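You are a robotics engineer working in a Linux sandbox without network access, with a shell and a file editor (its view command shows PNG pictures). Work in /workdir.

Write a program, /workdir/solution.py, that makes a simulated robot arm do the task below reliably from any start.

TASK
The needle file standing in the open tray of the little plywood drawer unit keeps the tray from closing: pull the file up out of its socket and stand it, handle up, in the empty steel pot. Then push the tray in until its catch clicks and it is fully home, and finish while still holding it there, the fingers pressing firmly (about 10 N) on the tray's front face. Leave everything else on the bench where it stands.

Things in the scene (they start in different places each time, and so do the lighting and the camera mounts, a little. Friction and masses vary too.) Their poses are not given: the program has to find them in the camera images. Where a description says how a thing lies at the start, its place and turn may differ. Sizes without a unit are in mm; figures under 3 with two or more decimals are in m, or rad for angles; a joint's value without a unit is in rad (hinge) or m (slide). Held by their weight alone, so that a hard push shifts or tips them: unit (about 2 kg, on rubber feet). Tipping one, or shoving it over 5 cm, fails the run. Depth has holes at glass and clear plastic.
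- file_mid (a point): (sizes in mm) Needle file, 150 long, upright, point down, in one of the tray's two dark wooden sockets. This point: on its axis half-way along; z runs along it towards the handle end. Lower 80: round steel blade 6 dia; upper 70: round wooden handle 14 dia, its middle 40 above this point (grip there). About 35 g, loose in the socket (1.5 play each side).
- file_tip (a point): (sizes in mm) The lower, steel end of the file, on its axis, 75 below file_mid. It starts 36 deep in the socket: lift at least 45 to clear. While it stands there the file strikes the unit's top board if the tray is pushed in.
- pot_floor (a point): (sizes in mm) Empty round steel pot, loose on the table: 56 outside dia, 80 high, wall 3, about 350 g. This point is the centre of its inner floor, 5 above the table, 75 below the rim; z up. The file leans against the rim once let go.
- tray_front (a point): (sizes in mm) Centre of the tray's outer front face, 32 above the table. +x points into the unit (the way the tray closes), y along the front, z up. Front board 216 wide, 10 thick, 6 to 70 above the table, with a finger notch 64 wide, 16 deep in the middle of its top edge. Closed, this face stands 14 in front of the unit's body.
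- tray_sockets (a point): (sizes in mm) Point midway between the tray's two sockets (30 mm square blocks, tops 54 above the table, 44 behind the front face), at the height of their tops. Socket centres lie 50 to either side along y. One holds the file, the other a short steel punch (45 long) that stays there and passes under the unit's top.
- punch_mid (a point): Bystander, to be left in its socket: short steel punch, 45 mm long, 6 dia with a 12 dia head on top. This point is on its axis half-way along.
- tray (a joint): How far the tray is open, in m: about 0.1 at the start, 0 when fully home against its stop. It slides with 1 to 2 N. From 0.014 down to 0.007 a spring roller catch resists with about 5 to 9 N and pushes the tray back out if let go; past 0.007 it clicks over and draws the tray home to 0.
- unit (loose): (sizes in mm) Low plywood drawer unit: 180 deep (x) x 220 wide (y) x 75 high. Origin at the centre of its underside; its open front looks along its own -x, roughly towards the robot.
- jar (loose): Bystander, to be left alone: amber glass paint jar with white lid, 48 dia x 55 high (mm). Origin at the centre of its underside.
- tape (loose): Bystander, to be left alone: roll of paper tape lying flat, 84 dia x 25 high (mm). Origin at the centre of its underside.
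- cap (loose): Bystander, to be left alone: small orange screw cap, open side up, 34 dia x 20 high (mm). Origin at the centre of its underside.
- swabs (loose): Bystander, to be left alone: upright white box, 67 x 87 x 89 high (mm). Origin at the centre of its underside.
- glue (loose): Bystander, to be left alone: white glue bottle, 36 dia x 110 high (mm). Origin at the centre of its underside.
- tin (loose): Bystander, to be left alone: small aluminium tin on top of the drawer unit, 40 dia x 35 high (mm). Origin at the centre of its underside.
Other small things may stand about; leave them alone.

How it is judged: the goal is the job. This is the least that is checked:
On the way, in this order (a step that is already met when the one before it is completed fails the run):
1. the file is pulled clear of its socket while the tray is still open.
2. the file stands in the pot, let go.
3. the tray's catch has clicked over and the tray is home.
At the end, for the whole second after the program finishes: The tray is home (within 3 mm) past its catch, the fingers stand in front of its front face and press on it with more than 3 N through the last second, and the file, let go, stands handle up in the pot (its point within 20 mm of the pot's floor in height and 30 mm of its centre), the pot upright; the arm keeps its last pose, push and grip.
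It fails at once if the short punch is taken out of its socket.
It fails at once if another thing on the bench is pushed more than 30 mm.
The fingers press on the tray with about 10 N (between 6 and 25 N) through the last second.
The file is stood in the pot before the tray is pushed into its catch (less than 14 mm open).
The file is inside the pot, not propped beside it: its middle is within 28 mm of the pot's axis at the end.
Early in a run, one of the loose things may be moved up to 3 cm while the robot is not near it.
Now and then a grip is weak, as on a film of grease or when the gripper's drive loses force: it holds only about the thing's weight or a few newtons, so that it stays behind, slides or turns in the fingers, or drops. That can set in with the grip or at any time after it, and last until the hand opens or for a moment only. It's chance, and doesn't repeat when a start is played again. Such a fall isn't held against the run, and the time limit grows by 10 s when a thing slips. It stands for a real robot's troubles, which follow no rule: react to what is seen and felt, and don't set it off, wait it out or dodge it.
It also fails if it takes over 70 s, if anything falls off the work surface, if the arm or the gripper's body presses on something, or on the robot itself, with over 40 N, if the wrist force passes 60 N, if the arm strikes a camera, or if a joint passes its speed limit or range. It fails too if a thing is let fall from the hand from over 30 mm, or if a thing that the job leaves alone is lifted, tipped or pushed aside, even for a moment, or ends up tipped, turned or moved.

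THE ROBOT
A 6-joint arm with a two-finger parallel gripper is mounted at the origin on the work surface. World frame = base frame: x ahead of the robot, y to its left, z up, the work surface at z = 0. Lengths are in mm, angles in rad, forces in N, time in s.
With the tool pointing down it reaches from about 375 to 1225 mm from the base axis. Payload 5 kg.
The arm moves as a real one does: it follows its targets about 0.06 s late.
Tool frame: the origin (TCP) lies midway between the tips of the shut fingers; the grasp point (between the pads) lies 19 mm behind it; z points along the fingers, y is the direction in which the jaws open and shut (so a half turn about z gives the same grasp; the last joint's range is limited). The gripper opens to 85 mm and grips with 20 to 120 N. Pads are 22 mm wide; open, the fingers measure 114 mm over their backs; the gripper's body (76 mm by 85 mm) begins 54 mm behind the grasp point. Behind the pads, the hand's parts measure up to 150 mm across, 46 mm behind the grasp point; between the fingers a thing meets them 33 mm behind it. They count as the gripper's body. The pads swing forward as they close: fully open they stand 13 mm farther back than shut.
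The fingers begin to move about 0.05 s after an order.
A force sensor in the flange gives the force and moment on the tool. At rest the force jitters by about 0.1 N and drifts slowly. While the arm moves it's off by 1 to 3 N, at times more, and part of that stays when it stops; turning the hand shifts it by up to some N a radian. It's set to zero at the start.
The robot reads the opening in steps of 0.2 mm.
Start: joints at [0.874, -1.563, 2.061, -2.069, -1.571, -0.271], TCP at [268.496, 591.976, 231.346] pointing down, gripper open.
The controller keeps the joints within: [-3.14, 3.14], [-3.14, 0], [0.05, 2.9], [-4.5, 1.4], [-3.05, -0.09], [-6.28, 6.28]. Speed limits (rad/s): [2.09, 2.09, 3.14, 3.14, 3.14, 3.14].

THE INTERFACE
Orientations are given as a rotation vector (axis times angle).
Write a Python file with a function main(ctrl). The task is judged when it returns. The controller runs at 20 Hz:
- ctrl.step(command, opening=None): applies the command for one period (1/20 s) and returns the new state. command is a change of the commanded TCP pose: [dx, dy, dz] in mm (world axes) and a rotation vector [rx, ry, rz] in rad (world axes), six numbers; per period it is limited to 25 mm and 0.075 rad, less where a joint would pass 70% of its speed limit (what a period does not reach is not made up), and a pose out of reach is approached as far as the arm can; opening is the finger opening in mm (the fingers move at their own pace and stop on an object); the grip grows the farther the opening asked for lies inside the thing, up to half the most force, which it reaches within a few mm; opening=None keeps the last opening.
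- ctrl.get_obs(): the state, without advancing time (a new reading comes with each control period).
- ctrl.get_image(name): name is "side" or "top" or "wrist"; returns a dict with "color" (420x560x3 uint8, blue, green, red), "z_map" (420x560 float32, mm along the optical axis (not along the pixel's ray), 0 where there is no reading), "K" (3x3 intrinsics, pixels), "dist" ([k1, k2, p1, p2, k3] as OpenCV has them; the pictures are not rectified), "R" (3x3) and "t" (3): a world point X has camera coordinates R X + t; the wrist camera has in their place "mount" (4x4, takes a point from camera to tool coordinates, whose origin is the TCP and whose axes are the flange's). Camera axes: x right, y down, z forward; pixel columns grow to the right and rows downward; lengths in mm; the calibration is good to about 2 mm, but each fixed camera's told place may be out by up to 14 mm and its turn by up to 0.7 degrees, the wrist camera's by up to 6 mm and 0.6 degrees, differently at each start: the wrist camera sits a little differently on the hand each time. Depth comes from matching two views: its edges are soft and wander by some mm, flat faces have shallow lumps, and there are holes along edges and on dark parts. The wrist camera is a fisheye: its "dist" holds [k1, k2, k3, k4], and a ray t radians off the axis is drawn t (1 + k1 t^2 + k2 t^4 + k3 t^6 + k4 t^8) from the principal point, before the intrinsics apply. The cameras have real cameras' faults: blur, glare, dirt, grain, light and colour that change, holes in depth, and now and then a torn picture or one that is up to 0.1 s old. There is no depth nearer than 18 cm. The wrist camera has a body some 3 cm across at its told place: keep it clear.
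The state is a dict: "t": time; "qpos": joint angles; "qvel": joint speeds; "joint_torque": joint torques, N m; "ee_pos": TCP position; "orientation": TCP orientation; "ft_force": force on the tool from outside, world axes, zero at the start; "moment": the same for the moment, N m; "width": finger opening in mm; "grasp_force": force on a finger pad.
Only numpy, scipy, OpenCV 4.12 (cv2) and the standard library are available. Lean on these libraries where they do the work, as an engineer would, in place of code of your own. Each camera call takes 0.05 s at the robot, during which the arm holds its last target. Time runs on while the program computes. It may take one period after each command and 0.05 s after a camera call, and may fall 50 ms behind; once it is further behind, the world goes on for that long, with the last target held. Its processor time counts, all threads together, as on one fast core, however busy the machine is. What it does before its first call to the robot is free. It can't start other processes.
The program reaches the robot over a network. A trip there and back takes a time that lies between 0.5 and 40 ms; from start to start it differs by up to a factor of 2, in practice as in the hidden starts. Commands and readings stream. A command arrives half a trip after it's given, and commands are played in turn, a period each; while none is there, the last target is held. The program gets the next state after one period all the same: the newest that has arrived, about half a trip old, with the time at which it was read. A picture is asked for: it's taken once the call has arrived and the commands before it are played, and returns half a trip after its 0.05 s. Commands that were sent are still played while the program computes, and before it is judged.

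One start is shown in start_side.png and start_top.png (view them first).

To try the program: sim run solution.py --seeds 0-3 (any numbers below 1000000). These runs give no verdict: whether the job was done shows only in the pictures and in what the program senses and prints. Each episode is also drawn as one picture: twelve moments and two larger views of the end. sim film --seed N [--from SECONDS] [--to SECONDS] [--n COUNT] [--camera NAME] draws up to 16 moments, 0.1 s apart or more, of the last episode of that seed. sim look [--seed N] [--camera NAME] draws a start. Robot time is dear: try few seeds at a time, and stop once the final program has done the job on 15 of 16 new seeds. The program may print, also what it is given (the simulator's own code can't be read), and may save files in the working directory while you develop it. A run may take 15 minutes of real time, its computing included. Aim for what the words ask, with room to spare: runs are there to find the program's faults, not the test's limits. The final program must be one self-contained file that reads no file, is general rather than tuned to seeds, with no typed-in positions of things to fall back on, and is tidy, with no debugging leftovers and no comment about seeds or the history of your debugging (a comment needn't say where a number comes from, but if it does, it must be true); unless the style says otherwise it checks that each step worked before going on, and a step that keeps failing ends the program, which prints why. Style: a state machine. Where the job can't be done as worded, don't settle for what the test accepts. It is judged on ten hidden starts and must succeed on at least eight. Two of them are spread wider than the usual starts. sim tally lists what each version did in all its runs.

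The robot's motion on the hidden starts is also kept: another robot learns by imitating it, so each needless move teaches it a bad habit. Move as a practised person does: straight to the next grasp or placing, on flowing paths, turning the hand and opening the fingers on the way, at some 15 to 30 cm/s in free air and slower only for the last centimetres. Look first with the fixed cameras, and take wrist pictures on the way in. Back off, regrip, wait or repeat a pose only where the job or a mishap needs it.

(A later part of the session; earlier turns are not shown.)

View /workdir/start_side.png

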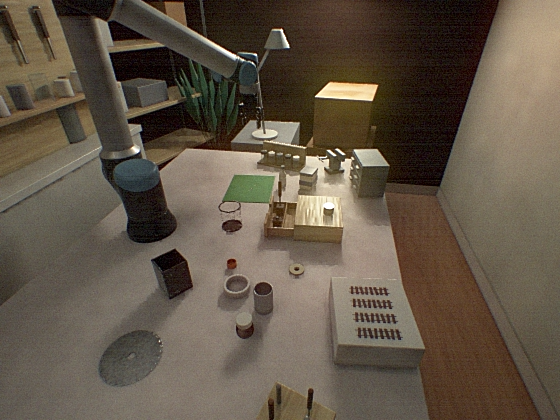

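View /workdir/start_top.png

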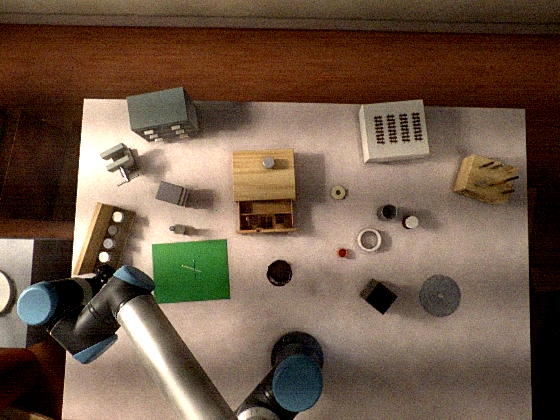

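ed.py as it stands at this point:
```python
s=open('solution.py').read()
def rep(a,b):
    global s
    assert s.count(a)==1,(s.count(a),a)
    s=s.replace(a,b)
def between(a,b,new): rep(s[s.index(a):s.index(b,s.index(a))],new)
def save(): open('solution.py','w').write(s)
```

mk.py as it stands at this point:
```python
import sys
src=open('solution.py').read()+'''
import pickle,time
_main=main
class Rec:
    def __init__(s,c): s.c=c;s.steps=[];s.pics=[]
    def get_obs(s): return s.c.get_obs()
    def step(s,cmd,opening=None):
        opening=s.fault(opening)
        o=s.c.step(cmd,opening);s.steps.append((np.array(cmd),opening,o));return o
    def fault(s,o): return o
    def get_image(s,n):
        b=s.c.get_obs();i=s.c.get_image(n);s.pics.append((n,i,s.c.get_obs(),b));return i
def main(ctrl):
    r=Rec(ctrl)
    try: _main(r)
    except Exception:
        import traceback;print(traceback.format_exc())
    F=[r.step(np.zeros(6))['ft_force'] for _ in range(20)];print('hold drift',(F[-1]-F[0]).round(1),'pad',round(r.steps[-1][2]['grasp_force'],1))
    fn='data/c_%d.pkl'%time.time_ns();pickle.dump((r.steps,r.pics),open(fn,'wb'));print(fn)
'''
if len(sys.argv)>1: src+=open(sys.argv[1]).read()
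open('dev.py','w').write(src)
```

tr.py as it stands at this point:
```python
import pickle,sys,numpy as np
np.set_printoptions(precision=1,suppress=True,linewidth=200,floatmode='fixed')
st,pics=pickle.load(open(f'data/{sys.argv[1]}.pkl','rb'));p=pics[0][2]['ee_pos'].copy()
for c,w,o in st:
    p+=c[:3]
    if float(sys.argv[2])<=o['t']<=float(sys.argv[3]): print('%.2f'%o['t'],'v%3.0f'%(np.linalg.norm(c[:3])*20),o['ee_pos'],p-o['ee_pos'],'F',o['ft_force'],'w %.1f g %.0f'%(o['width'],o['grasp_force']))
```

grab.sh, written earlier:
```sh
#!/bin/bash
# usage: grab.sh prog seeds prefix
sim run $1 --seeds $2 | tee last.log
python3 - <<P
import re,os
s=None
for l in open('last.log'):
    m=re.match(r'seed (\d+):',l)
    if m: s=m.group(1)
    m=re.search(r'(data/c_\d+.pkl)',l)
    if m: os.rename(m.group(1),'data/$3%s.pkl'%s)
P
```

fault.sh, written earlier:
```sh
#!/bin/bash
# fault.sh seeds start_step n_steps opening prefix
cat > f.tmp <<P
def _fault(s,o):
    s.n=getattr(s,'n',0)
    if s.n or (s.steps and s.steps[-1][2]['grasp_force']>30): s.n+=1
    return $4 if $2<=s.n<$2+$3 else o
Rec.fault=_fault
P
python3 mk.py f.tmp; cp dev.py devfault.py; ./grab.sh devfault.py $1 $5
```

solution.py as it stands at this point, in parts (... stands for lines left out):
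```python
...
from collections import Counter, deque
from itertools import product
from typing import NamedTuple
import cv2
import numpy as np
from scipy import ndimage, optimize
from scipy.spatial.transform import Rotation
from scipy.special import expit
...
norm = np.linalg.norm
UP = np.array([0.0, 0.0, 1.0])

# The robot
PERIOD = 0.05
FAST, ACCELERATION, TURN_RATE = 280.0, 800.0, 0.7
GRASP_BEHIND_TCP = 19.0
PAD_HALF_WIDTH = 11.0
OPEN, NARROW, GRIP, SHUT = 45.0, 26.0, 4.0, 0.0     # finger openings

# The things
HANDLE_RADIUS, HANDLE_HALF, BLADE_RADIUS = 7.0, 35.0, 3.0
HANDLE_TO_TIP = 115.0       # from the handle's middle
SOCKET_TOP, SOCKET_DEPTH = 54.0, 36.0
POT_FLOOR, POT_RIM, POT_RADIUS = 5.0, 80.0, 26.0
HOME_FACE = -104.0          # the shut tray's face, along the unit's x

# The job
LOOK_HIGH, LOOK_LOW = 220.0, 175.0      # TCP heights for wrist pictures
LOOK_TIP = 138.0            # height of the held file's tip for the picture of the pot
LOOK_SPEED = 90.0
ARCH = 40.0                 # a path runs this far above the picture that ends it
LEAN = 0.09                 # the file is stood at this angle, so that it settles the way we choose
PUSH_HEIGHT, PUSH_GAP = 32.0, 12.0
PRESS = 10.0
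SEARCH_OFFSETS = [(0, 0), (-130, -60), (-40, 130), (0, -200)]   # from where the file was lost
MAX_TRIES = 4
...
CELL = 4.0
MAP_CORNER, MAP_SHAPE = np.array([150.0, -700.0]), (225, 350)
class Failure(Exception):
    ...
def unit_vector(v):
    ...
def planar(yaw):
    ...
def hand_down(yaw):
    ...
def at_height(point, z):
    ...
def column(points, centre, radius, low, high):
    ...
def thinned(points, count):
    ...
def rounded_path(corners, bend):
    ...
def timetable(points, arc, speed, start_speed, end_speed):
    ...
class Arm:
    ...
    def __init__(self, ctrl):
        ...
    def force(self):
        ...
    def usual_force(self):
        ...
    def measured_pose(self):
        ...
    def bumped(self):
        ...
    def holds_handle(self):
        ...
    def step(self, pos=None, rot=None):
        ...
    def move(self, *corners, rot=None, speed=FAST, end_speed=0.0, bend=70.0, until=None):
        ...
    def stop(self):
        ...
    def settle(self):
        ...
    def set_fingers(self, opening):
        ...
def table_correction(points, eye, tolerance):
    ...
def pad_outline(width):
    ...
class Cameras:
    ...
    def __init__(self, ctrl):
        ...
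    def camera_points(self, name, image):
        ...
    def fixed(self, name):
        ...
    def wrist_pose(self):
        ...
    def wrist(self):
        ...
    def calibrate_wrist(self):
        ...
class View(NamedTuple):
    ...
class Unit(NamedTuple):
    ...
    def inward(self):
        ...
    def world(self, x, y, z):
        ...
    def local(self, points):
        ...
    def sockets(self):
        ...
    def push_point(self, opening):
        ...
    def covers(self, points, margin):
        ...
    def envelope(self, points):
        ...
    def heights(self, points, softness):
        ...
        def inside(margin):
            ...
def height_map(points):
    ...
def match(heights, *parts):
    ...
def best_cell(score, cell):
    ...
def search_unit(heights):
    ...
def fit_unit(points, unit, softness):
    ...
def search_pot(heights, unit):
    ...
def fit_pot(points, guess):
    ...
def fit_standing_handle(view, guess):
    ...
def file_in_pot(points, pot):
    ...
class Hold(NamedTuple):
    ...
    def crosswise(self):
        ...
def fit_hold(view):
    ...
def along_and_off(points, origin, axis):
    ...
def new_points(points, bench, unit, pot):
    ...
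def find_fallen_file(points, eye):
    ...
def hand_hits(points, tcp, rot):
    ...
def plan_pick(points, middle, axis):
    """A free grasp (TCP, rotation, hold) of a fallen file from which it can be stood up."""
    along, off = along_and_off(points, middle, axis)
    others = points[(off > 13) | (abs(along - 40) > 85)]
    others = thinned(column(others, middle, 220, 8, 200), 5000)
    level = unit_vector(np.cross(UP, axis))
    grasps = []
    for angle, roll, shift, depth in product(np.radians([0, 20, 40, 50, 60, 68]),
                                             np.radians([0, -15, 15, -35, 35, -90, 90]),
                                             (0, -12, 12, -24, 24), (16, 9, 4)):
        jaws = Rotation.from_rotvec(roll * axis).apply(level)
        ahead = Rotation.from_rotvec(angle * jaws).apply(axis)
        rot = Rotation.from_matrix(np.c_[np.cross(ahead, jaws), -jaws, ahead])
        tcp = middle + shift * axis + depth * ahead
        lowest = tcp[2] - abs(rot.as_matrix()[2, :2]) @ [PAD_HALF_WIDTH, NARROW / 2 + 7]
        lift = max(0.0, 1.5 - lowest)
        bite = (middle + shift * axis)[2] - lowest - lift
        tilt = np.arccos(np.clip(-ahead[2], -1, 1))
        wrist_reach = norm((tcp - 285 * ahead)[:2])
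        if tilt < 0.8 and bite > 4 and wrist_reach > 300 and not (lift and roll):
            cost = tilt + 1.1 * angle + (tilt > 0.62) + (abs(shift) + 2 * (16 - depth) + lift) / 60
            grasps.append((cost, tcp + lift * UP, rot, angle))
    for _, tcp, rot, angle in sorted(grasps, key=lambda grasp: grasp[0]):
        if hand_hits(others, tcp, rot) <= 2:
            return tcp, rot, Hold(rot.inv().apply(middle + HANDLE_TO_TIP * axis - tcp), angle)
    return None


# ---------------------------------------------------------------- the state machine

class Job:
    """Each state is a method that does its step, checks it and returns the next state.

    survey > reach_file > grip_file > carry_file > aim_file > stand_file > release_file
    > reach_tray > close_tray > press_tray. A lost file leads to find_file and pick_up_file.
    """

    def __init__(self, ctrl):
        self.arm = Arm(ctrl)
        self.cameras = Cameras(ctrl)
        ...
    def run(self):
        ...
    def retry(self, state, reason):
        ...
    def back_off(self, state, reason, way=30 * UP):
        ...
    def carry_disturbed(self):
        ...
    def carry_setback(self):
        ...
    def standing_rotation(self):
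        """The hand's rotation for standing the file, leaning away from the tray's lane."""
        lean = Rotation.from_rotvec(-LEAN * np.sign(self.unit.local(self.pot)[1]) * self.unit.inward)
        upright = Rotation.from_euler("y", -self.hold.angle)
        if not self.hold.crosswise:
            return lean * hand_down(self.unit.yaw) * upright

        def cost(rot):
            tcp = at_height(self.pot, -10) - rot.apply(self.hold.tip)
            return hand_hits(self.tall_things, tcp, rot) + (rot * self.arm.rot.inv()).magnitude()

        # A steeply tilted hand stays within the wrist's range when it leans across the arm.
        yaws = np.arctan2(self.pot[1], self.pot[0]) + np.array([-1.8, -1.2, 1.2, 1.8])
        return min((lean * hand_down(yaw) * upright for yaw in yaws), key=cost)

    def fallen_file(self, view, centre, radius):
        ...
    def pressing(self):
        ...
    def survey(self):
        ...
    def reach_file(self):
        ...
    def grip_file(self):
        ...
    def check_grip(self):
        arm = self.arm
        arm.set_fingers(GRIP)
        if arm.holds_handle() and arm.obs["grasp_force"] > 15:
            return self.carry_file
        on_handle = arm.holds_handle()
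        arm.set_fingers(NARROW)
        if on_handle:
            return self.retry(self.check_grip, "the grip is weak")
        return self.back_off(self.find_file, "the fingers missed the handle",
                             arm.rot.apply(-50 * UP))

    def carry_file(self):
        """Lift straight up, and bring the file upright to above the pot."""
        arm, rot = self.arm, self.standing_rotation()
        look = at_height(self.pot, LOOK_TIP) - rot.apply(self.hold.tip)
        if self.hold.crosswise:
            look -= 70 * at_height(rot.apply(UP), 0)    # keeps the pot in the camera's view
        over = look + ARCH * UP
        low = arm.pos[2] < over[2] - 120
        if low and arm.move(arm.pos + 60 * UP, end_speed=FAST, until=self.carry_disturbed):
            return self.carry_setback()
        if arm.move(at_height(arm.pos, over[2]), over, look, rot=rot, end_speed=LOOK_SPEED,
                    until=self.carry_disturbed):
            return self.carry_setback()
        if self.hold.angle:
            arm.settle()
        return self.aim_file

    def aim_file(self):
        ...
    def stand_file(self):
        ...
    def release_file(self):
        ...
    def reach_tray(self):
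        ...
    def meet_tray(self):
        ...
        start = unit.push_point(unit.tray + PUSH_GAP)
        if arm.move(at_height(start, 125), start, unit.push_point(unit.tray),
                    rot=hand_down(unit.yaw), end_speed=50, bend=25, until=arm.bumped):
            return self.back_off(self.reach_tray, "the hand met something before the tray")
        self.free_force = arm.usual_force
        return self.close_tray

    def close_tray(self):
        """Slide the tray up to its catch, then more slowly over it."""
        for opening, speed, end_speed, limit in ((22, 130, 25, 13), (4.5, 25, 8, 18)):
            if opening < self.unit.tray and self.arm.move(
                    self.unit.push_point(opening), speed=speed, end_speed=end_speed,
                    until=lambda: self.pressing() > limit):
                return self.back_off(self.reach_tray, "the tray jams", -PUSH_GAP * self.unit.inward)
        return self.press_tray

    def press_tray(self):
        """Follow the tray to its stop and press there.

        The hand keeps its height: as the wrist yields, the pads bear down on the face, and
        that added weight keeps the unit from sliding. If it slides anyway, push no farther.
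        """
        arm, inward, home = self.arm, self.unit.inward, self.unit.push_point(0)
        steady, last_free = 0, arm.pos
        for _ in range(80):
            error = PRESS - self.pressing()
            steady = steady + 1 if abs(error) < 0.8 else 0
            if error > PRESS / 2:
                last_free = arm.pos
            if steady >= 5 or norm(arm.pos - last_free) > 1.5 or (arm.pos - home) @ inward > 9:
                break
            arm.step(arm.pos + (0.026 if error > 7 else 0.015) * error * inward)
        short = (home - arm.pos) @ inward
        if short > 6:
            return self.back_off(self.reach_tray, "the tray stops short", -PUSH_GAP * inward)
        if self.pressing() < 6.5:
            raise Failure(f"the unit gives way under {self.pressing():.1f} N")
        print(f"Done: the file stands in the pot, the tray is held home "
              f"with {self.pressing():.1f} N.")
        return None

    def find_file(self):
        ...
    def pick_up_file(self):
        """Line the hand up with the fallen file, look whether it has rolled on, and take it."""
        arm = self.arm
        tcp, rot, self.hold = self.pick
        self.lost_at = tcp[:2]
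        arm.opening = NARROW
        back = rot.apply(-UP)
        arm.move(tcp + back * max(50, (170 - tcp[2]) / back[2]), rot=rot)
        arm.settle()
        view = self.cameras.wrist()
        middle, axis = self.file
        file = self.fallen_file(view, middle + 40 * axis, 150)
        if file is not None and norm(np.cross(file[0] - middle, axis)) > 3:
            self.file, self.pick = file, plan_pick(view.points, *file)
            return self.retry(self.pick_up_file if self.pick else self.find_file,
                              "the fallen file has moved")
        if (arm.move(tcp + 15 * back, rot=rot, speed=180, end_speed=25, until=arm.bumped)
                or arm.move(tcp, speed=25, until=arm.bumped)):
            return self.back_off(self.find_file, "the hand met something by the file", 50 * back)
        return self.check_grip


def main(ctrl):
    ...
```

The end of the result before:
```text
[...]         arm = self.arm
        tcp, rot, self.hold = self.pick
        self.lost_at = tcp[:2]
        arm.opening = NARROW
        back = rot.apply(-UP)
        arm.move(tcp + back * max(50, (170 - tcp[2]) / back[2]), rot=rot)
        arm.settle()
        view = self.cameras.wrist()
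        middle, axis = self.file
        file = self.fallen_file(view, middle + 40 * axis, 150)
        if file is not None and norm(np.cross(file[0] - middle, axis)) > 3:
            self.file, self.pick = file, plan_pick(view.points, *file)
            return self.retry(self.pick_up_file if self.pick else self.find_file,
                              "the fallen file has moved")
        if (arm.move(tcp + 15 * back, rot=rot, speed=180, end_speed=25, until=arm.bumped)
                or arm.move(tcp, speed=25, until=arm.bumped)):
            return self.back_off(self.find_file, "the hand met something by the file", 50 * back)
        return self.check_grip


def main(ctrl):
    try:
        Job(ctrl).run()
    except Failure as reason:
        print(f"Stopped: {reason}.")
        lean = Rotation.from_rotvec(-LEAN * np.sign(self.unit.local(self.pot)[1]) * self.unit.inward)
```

```bash
cd /workdir; python3 - <<'E'
from ed import *
rep("45.0, 26.0, 4.0, 0.0","45.0, 20.0, 4.0, 0.0")
rep("axis)) > 3:","axis)) > 2.5:")
rep("        arm.set_fingers(NARROW)\n","        arm.set_fingers(NARROW if self.hold.crosswise else OPEN)\n")
rep("        lean = Rotation.from_rotvec(-LEAN * np.sign(self.unit.local(self.pot)[1]) * self.unit.inward)","        side = np.sign(self.unit.local(self.pot)[1])\n        lean = Rotation.from_rotvec(-LEAN * side * self.unit.inward)")
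rep("HOME_FACE = -104.0          # the shut tray's face, along the unit's x\n","HOME_FACE = -104.0          # the shut tray's face, along the unit's x\nCATCH = 14.0                # the opening at which the catch begins to resist\n")
between("    def close_tray","    def press_tray",'''    def close_tray(self):
        """Slide the tray up to its catch, then on until the catch has clicked over."""
        arm, unit = self.arm, self.unit
        away = -PUSH_GAP * unit.inward
        if unit.tray < CATCH / 2:
            return self.press_tray
        if unit.tray > CATCH + 8 and arm.move(unit.push_point(CATCH + 8), speed=130, end_speed=25,
                                              until=lambda: self.pressing() > 13):
            return self.back_off(self.reach_tray, "the tray jams", away)
        # Where the catch is felt tells how far it still is to the stop.
        if arm.move(unit.push_point(5), speed=25, end_speed=8, until=lambda: self.pressing() > 4.5):
            felt_at = (unit.push_point(0) - arm.measured_pose()[0]) @ unit.inward
            nearly_home = unit.push_point(np.clip(felt_at - CATCH + 2.5, 0, 9))
            if arm.move(nearly_home, speed=25, end_speed=8, until=lambda: self.pressing() > 18):
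                return self.back_off(self.reach_tray, "the tray jams", away)
        return self.press_tray

''')
rep("if short > 6:","if short > 8:")
rep('''        low = arm.pos[2] < over[2] - 120
''','''        low = arm.pos[2] < over[2] - 120       # then the file comes clear before the hand turns
''')
rep("survey > reach_file > grip_file > carry_file > aim_file > stand_file > release_file\n    > reach_tray > close_tray > press_tray. A lost file leads to find_file and pick_up_file.",
"survey > reach_file > grip_file > check_grip > carry_file > aim_file > stand_file\n    > release_file > reach_tray > meet_tray > close_tray > press_tray.\n    A lost file leads to find_file and, if it has fallen, to pick_up_file.")
save()
import pickle,numpy as np
i=pickle.load(open('data/s0.pkl','rb'))['side'][0];C=-i['t']@i['R']
ray=lambda u,v:np.linalg.solve(i['K'],[u,v,1])@i['R']
b=ray(227.5,219.3);B=C+b*(5+2-C[2])/b[2];t=ray(226,201);print('beaker',B,(C+t*(B[1]-C[1])/t[1])[2]-5)
E
python3 mk.py; ./grab.sh dev.py 12,6 r | grep -v ' s  '; python3 tr.py r12 10.5 13.5 | cut -c1-100 | tail -52 | head -40; ./fault.sh 13,2 14 6 17 f | grep -v ' s  '
```

```text
beaker [308.07399786  67.3973807    7.        ] 89.13644661825776
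seed 12: ran (15.02 s, 0.18 s of it while the program computed)
  peaks (forces smoothed over 0.04 s; joint_speed as a share of its limit): {'wrist_N': 13.12, 'joint_speed': 0.29}
  printed:
    Done: the file stands in the pot, the tray is held home with 9.6 N.
    hold drift [-0.1 -0.  -0.1] pad 4.6
    data/c_1799218266601578634.pkl
seed 6: ran (16.1 s, 0.16 s of it while the program computed)
  peaks (forces smoothed over 0.04 s; joint_speed as a share of its limit): {'wrist_N': 15.29, 'joint_speed': 0.28}
  printed:
    Done: the file stands in the pot, the tray is held home with 9.9 N.
    hold drift [-0.1  0.3  0.1] pad 5.3
    data/c_1799218268899781071.pkl
seed 6 drawn, picture: /workdir/pics/film_45_6.png
seed 12 drawn, picture: /workdir/pics/film_45_12.png
2 run
10.95 v126 [485.5 131.9  31.8] [ 8.9 -0.6  0.2] F [-1.8  4.6 -1.1] w 0.0 g 1
11.00 v126 [491.8 131.5  31.8] [ 8.9 -0.6  0.2] F [-0.7  3.8 -0.6] w 0.0 g 1
11.05 v117 [498.1 131.1  31.8] [ 8.4 -0.6  0.2] F [-0.4  3.0 -1.3] w 0.0 g 1
11.10 v 81 [504.1 130.7  31.8] [ 6.5 -0.5  0.2] F [-0.5  2.7 -1.1] w 0.0 g 1
11.15 v 44 [508.9 130.4  31.9] [ 3.9 -0.3  0.1] F [ 0.3  2.2 -2.0] w 0.0 g 1
11.20 v 25 [512.0 130.2  32.0] [ 2.1 -0.1  0.0] F [ 0.6  1.7 -0.9] w 0.0 g 1
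11.25 v 25 [513.7 130.0  32.0] [ 1.6 -0.1  0.1] F [-1.2  2.4  0.7] w 0.0 g 1
11.30 v 25 [514.9 130.0  32.0] [ 1.6 -0.1  0.1] F [-1.6  2.7  1.1] w 0.0 g 1
11.35 v 25 [516.1 129.9  32.0] [ 1.7 -0.1  0.1] F [-1.6  2.6  1.2] w 0.0 g 1
11.40 v 25 [517.3 129.9  32.0] [ 1.7 -0.1  0.1] F [-1.8  3.0  1.1] w 0.0 g 1
11.45 v 25 [518.5 129.8  32.0] [ 1.7 -0.1  0.0] F [-1.4  2.2  1.3] w 0.0 g 1
11.50 v 25 [519.7 129.7  31.9] [ 1.8 -0.1  0.1] F [-9.1  2.3  6.8] w 0.0 g 5
11.55 v 25 [520.6 129.7  31.8] [ 2.1 -0.2  0.2] F [-9.4  2.5 10.6] w 0.0 g 5
11.60 v 25 [521.9 129.6  31.9] [ 2.1 -0.2  0.2] F [-8.1  2.5  8.9] w 0.0 g 4
11.65 v 25 [523.2 129.5  31.9] [ 2.1 -0.2  0.1] F [-6.4  2.5  6.5] w 0.0 g 3
11.70 v 25 [524.5 129.4  31.9] [ 2.0 -0.2  0.1] F [-5.7  3.1  5.3] w 0.0 g 3
11.75 v 25 [525.8 129.3  31.9] [ 2.0 -0.2  0.1] F [-4.8  3.1  4.3] w 0.0 g 2
11.80 v 25 [527.2 129.2  31.9] [ 1.9 -0.1  0.1] F [-3.2  3.0  2.8] w 0.0 g 2
11.85 v 25 [528.5 129.2  32.0] [ 1.8 -0.2  0.1] F [-2.1  2.7  1.5] w 0.0 g 1
11.90 v 17 [529.7 129.1  32.0] [ 1.4 -0.1  0.0] F [-0.2  3.1  0.6] w 0.0 g 0
11.95 v  5 [530.8 129.0  32.0] [ 0.6 -0.1  0.0] F [ 0.1  2.3 -0.1] w 0.0 g 0
12.00 v  5 [531.3 128.9  32.0] [ 0.3 -0.0  0.0] F [0.6 1.7 0.1] w 0.0 g 0
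12.05 v  5 [531.6 128.9  32.0] [ 0.3 -0.0  0.0] F [ 0.2  1.8 -0.0] w 0.0 g 0
12.10 v  5 [531.8 128.9  32.0] [0.3 0.0 0.0] F [ 0.3  1.7 -0.0] w 0.0 g 0
12.15 v  5 [532.1 128.9  32.0] [ 0.3 -0.0  0.0] F [0.3 1.8 0.2] w 0.0 g 0
12.20 v  5 [532.3 128.9  32.0] [ 0.4 -0.0  0.0] F [ 0.3  1.9 -0.2] w 0.0 g 0
12.25 v  5 [532.6 128.9  32.0] [ 0.4 -0.0  0.0] F [-0.1  1.6 -0.2] w 0.0 g 0
12.30 v  5 [532.8 128.9  32.0] [ 0.3 -0.0  0.0] F [ 0.5  2.1 -0.2] w 0.0 g 0
12.35 v  5 [533.1 128.8  32.0] [ 0.3 -0.0  0.0] F [ 0.3  2.0 -0.3] w 0.0 g 0
12.40 v  5 [533.3 128.8  32.0] [ 0.4 -0.0  0.0] F [-2.8  2.1  1.5] w 0.0 g 1
12.45 v  2 [533.4 128.8  31.9] [ 0.4 -0.0  0.1] F [-7.0  1.8  6.9] w 0.0 g 4
12.50 v  1 [533.4 128.8  31.9] [ 0.4 -0.0  0.1] F [-9.0  1.8  9.2] w 0.0 g 5
12.55 v  0 [533.4 128.8  31.9] [ 0.4 -0.0  0.1] F [-9.5  1.7  9.5] w 0.0 g 5
12.60 v  0 [533.4 128.8  31.9] [ 0.4 -0.0  0.1] F [-9.3  1.7  9.5] w 0.0 g 5
12.65 v  0 [533.4 128.8  31.9] [ 0.4 -0.0  0.1] F [-9.1  1.6  9.2] w 0.0 g 5
12.70 v  0 [533.4 128.8  31.9] [ 0.4 -0.0  0.1] F [-9.1  1.6  9.2] w 0.0 g 5
12.75 v  0 [533.4 128.8  31.9] [ 0.4 -0.0  0.1] F [-9.2  1.7  9.3] w 0.0 g 5
12.80 v  0 [533.4 128.8  31.9] [ 0.4 -0.0  0.1] F [-9.3  1.6  9.1] w 0.0 g 5
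12.85 v  0 [533.4 128.8  31.9] [ 0.5 -0.0  0.1] F [-9.4  1.7  9.3] w 0.0 g 5
12.90 v  0 [533.4 128.8  31.9] [ 0.4 -0.0  0.1] F [-9.3  1.7  9.2] w 0.0 g 5
seed 13: ran (23.84 s, 0.29 s of it while the program computed)
  peaks (forces smoothed over 0.04 s; joint_speed as a share of its limit): {'wrist_N': 13.45, 'joint_speed': 0.49}
  printed:
             the file slipped out of the fingers
    Done: the file stands in the pot, the tray is held home with 9.8 N.
    hold drift [-0.   0.   0.1] pad 4.8
    data/c_1799218331393121980.pkl
seed 2: ran (24.39 s, 0.34 s of it while the program computed)
  peaks (forces smoothed over 0.04 s; joint_speed as a share of its limit): {'wrist_N': 13.81, 'joint_speed': 0.46}
  printed:
             the file slipped out of the fingers
    Done: the file stands in the pot, the tray is held home with 9.7 N.
    hold drift [ 0.1  0.1 -0.2] pad 5.0
    data/c_1799218317489067661.pkl
seed 2 drawn, picture: /workdir/pics/film_47_2.png
seed 13 drawn, picture: /workdir/pics/film_47_13.png
2 run
```

```bash
cd /workdir; sim run solution.py --seeds 1000-1007 | tee fin1.log | grep -v ' s  \|printed'; sim tally | tail -2
```

```text
seed 1000: ran (14.4 s, 0.12 s of it while the program computed)
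  peaks (forces smoothed over 0.04 s; joint_speed as a share of its limit): {'wrist_N': 13.68, 'joint_speed': 0.25}
    Done: the file stands in the pot, the tray is held home with 9.4 N.
seed 1001: ran (15.11 s, 0.14 s of it while the program computed)
  peaks (forces smoothed over 0.04 s; joint_speed as a share of its limit): {'wrist_N': 12.03, 'joint_speed': 0.29}
    Done: the file stands in the pot, the tray is held home with 9.7 N.
seed 1002: ran (14.57 s, 0.14 s of it while the program computed)
  peaks (forces smoothed over 0.04 s; joint_speed as a share of its limit): {'wrist_N': 15.3, 'joint_speed': 0.33}
    Done: the file stands in the pot, the tray is held home with 9.6 N.
seed 1003: ran (14.17 s, 0.15 s of it while the program computed)
  peaks (forces smoothed over 0.04 s; joint_speed as a share of its limit): {'wrist_N': 12.77, 'joint_speed': 0.31}
    Done: the file stands in the pot, the tray is held home with 9.7 N.
seed 1004: ran (14.95 s, 0.14 s of it while the program computed)
  peaks (forces smoothed over 0.04 s; joint_speed as a share of its limit): {'wrist_N': 15.53, 'joint_speed': 0.31}
    Done: the file stands in the pot, the tray is held home with 10.0 N.
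seed 1005: ran (13.93 s, 0.13 s of it while the program computed)
  peaks (forces smoothed over 0.04 s; joint_speed as a share of its limit): {'wrist_N': 14.76, 'joint_speed': 0.29}
    Done: the file stands in the pot, the tray is held home with 10.1 N.
seed 1006: ran (14.29 s, 0.17 s of it while the program computed)
  peaks (forces smoothed over 0.04 s; joint_speed as a share of its limit): {'wrist_N': 14.05, 'joint_speed': 0.32}
    Done: the file stands in the pot, the tray is held home with 9.6 N.
seed 1007: ran (15.58 s, 0.18 s of it while the program computed)
  peaks (forces smoothed over 0.04 s; joint_speed as a share of its limit): {'wrist_N': 15.09, 'joint_speed': 0.37}
    Done: the file stands in the pot, the tray is held home with 9.7 N.
seed 1000 drawn, picture: /workdir/pics/film_55_1000.png
seed 1001 drawn, picture: /workdir/pics/film_55_1001.png
seed 1002 drawn, picture: /workdir/pics/film_55_1002.png
seed 1003 drawn, picture: /workdir/pics/film_55_1003.png
seed 1004 drawn, picture: /workdir/pics/film_55_1004.png
seed 1005 drawn, picture: /workdir/pics/film_55_1005.png
seed 1006 drawn, picture: /workdir/pics/film_55_1006.png
seed 1007 drawn, picture: /workdir/pics/film_55_1007.png
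8 run
version 15, devfault.py: 2 runs, on seeds 2,13; peak wrist force 14 N, highest fall 69 mm, largest shift of a thing to be left alone 0 mm
version 16, solution.py as it stands: 8 runs, on seeds 1000-1007; peak wrist force 16 N, highest fall 0 mm, largest shift of a thing to be left alone 0 mm
```

```bash
cd /workdir; sim run solution.py --seeds 1008-1015 | tee fin2.log | grep -v ' s  \|printed\|drawn'; sim tally | tail -1; python3 -c "
import cv2,glob,numpy as np
for k,b in enumerate((1000,1008)):
  T=[]
  for s in range(b,b+8):
    im=cv2.imread(sorted(glob.glob(f'pics/film_*_{s}.png'))[-1])[675:]
    t=np.vstack([im[130:300,60:540],cv2.resize(im[100:320,790:1090],(480,352))]);cv2.putText(t,str(s),(5,20),0,.7,(0,0,255),2);T.append(t)
  cv2.imwrite(f'v{k}.png',np.vstack([np.hstack(T[:4]),np.hstack(T[4:])]))"
```

View /workdir/v0.png

View /workdir/v1.png

```text
seed 1008: ran (14.13 s, 0.12 s of it while the program computed)
  peaks (forces smoothed over 0.04 s; joint_speed as a share of its limit): {'wrist_N': 14.68, 'joint_speed': 0.28}
    Done: the file stands in the pot, the tray is held home with 9.8 N.
seed 1009: ran (14.65 s, 0.22 s of it while the program computed)
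  peaks (forces smoothed over 0.04 s; joint_speed as a share of its limit): {'wrist_N': 13.25, 'joint_speed': 0.37}
    Done: the file stands in the pot, the tray is held home with 9.7 N.
seed 1010: ran (13.62 s, 0.18 s of it while the program computed)
  peaks (forces smoothed over 0.04 s; joint_speed as a share of its limit): {'wrist_N': 14.48, 'joint_speed': 0.34}
    Done: the file stands in the pot, the tray is held home with 10.2 N.
seed 1011: ran (14.94 s, 0.1 s of it while the program computed)
  peaks (forces smoothed over 0.04 s; joint_speed as a share of its limit): {'wrist_N': 12.79, 'joint_speed': 0.3}
    Done: the file stands in the pot, the tray is held home with 9.7 N.
seed 1012: ran (14.88 s, 0.11 s of it while the program computed)
  peaks (forces smoothed over 0.04 s; joint_speed as a share of its limit): {'wrist_N': 13.64, 'joint_speed': 0.29}
    Done: the file stands in the pot, the tray is held home with 9.8 N.
seed 1013: ran (14.45 s, 0.14 s of it while the program computed)
  peaks (forces smoothed over 0.04 s; joint_speed as a share of its limit): {'wrist_N': 15.67, 'joint_speed': 0.31}
    Done: the file stands in the pot, the tray is held home with 9.9 N.
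seed 1014: ran (14.07 s, 0.19 s of it while the program computed)
  peaks (forces smoothed over 0.04 s; joint_speed as a share of its limit): {'wrist_N': 14.83, 'joint_speed': 0.35}
    Done: the file stands in the pot, the tray is held home with 10.0 N.
seed 1015: ran (16.43 s, 0.21 s of it while the program computed)
  peaks (forces smoothed over 0.04 s; joint_speed as a share of its limit): {'wrist_N': 14.35, 'joint_speed': 0.36}
    Done: the file stands in the pot, the tray is held home with 9.7 N.
8 run
version 16, solution.py as it stands: 16 runs, on seeds 1000-1015; peak wrist force 16 N, highest fall 0 mm, largest shift of a thing to be left alone 0 mm
```

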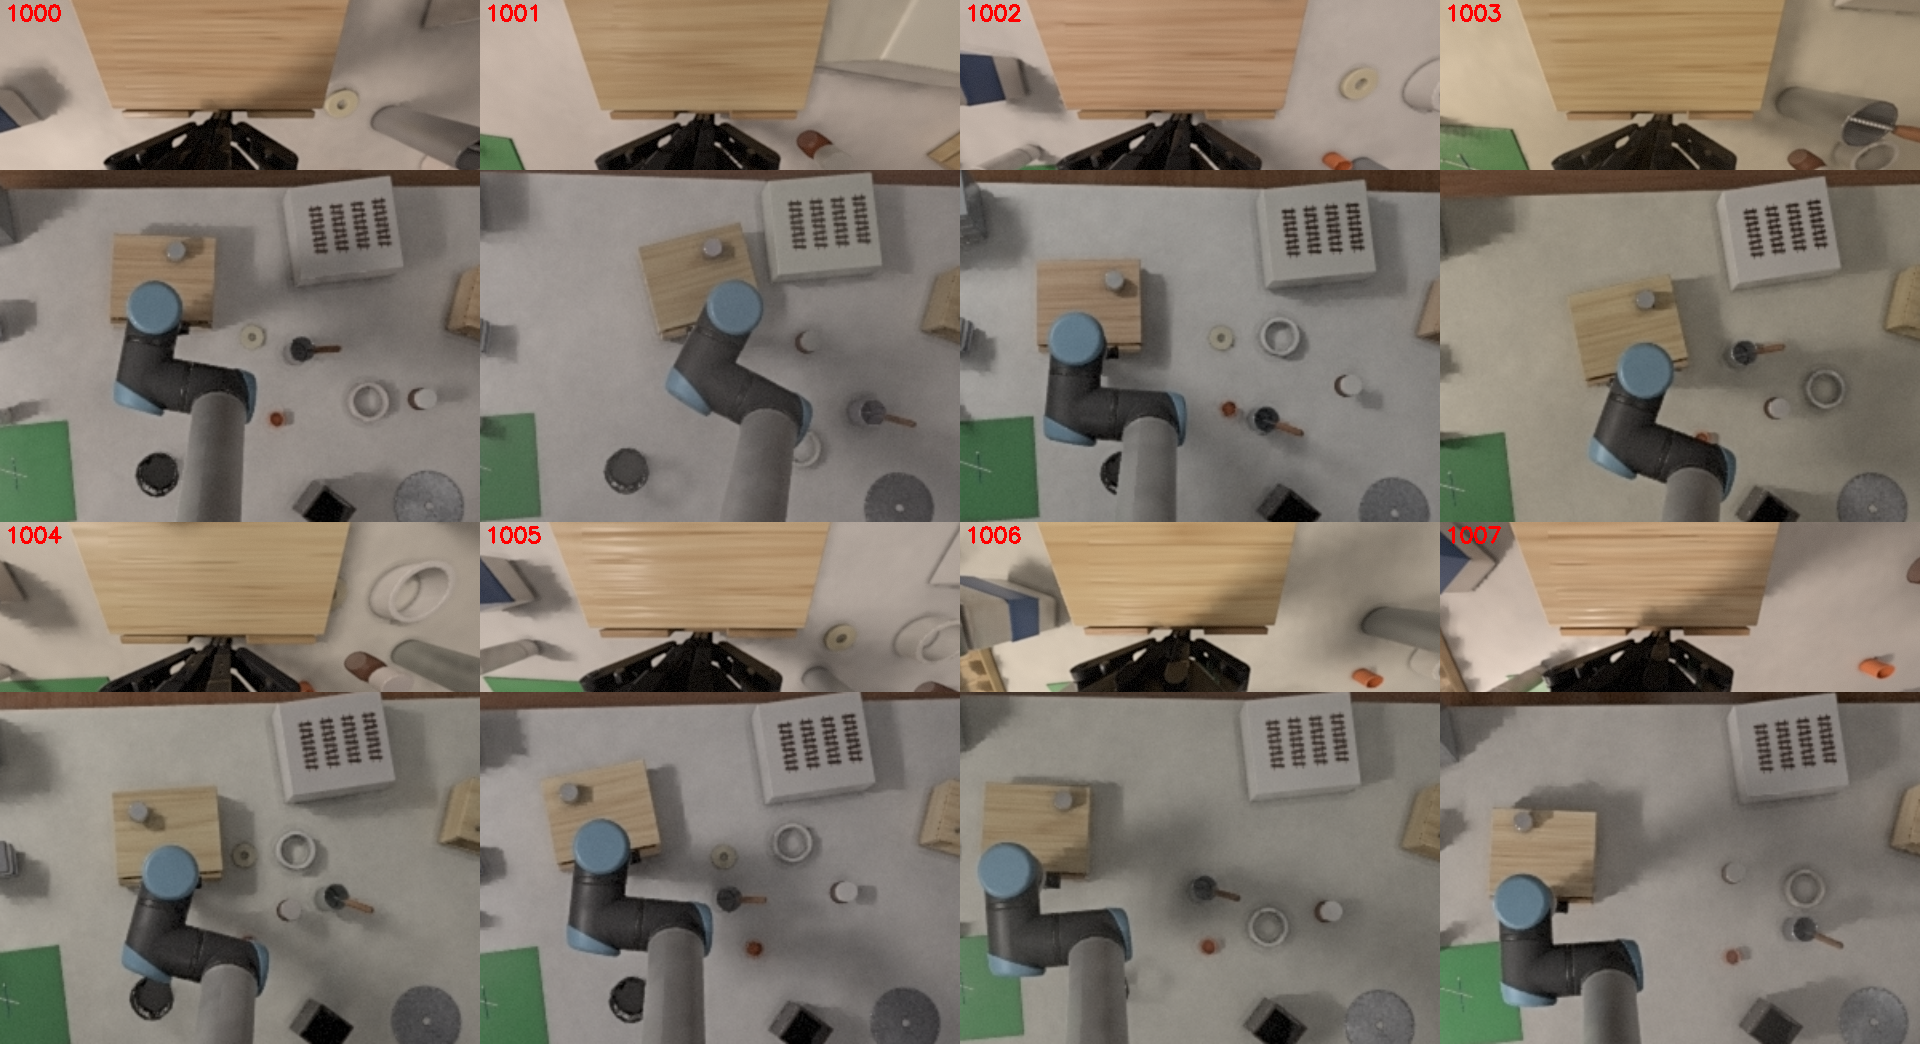

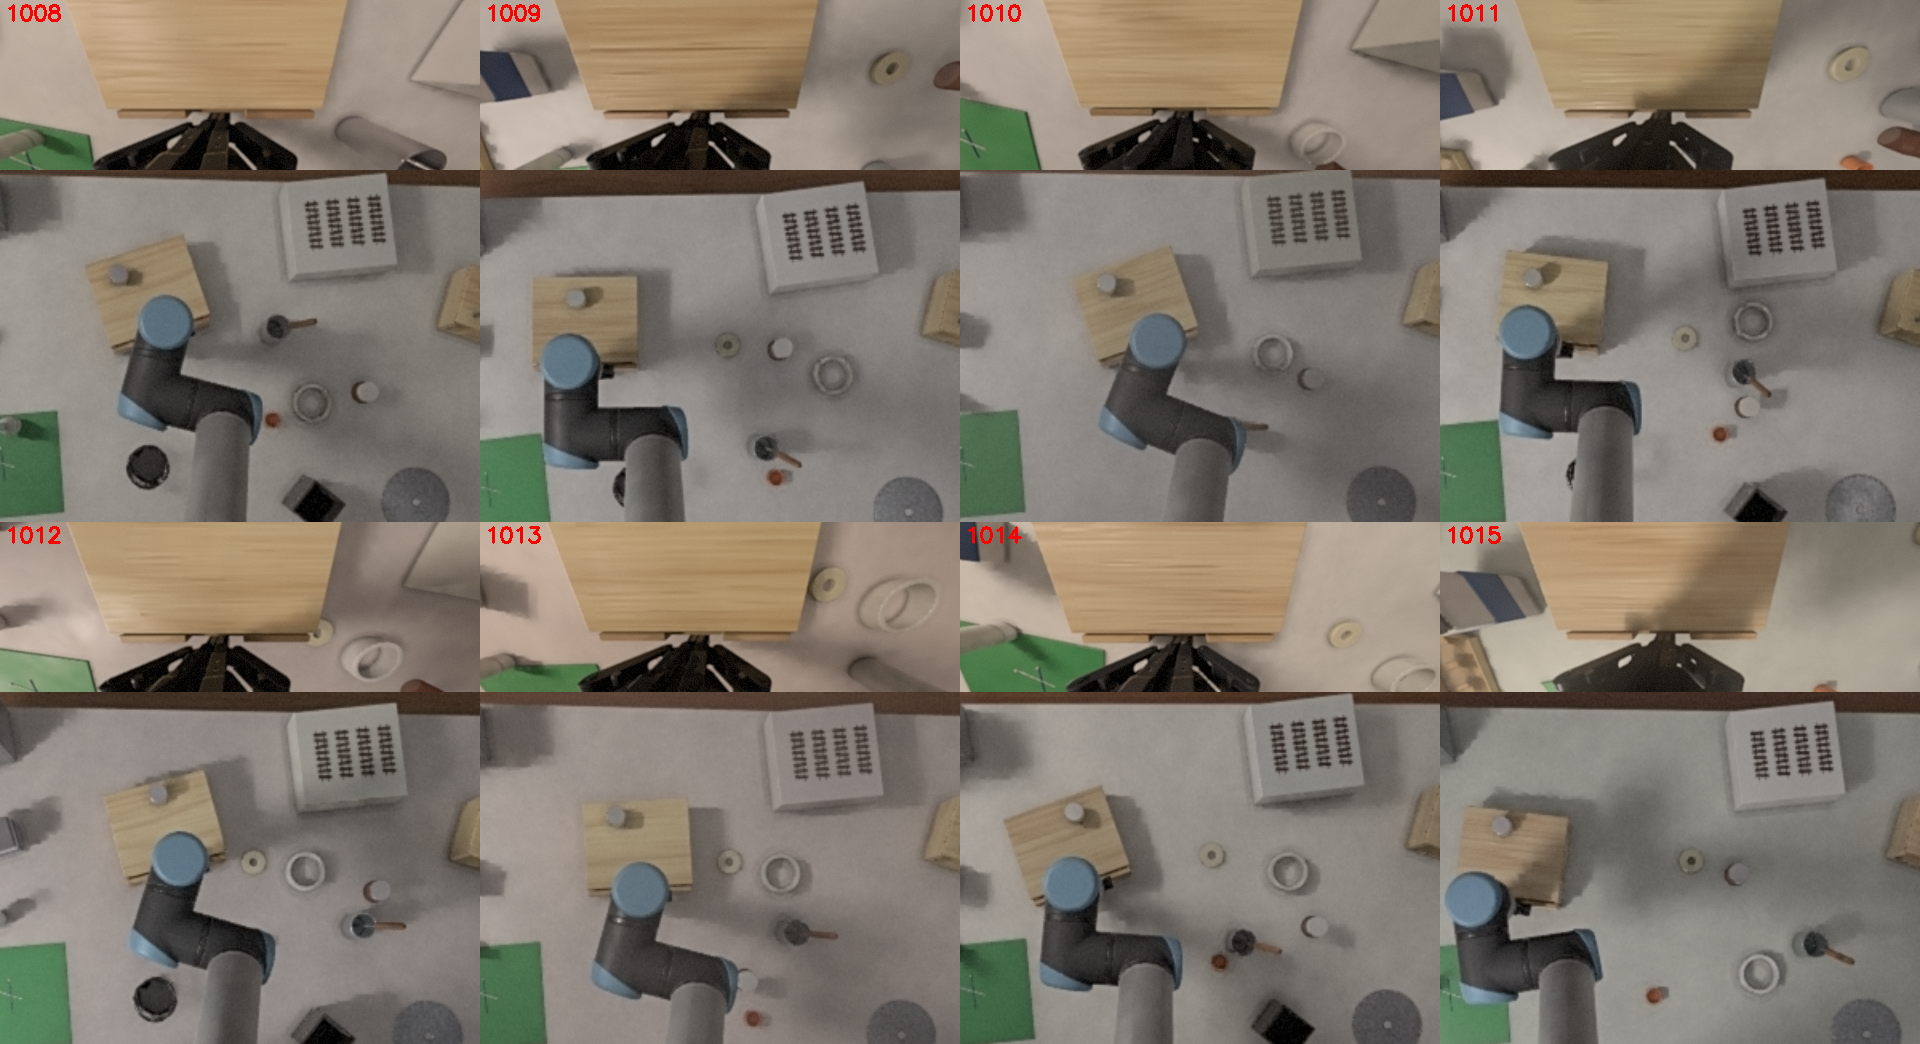

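```bash
cd /workdir; python3 -c "
import cv2,glob
im=cv2.imread(sorted(glob.glob('pics/film_*_1010.png'))[-1]);cv2.imwrite('pics/end_1010.png',cv2.resize(im[450:675,900:],None,fx=3,fy=3,interpolation=cv2.INTER_CUBIC))"
mkdir -p dev; for f in *.py *.sh *.log *.tmp v*.png data; do [ $f != solution.py ] && mv $f dev/; done; rm -rf __pycache__; ls; grep -n -i 'seed\|pickle\|open(' solution.py; wc -l solution.py; sim tally | cut -c1-170
```

View /workdir/pics/end_1010.png

```text
dev
pics
solution.py
start_side.png
start_top.png
888 solution.py
versions 1-4: 24 runs
version 5, dev.py: 3 runs, on seeds 4,7,11; peak wrist force 15 N, highest fall 0 mm, largest shift of a thing to be left alone 0 mm
version 6, devfault.py: 1 runs, on seeds 8; peak wrist force 13 N, highest fall 0 mm, largest shift of a thing to be left alone 0 mm
version 7, devfault.py: 1 runs, on seeds 9; peak wrist force 20 N, highest fall 0 mm, largest shift of a thing to be left alone 0 mm
version 8, devfault.py: 2 runs, on seeds 10,13; peak wrist force 13 N, highest fall 154 mm, largest shift of a thing to be left alone 0 mm
version 9, devfault.py: 1 runs, on seeds 10; peak wrist force 2 N, highest fall 126 mm, largest shift of a thing to be left alone 0 mm
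version 10, devfault.py: 3 runs, on seeds 0-1,5; peak wrist force 15 N, highest fall 148 mm, largest shift of a thing to be left alone 0 mm
version 11, devfault.py: 3 runs, on seeds 0,3,8; peak wrist force 15 N, highest fall 57 mm, largest shift of a thing to be left alone 1 mm
version 12, devfault.py: 1 runs, on seeds 10; peak wrist force 13 N, highest fall 126 mm, largest shift of a thing to be left alone 0 mm
version 13, devfault.py: 4 runs, on seeds 0,2,8,13; peak wrist force 13 N, highest fall 238 mm, largest shift of a thing to be left alone 0 mm
version 14, dev.py: 2 runs, on seeds 6,12; peak wrist force 15 N, highest fall 0 mm, largest shift of a thing to be left alone 0 mm
version 15, devfault.py: 2 runs, on seeds 2,13; peak wrist force 14 N, highest fall 69 mm, largest shift of a thing to be left alone 0 mm
version 16, solution.py as it stands: 16 runs, on seeds 1000-1015; peak wrist force 16 N, highest fall 0 mm, largest shift of a thing to be left alone 0 mm
```

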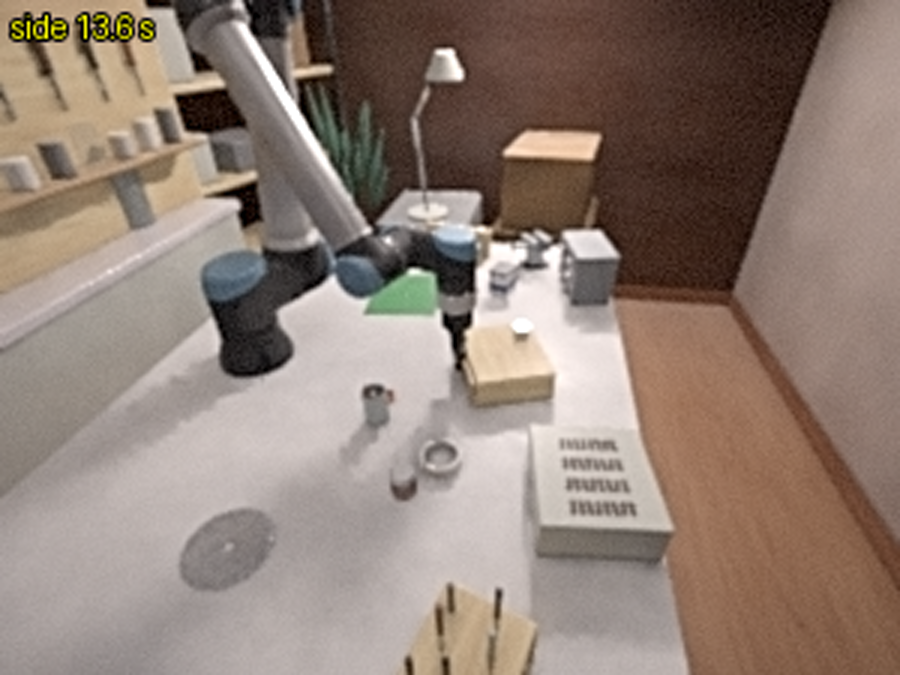

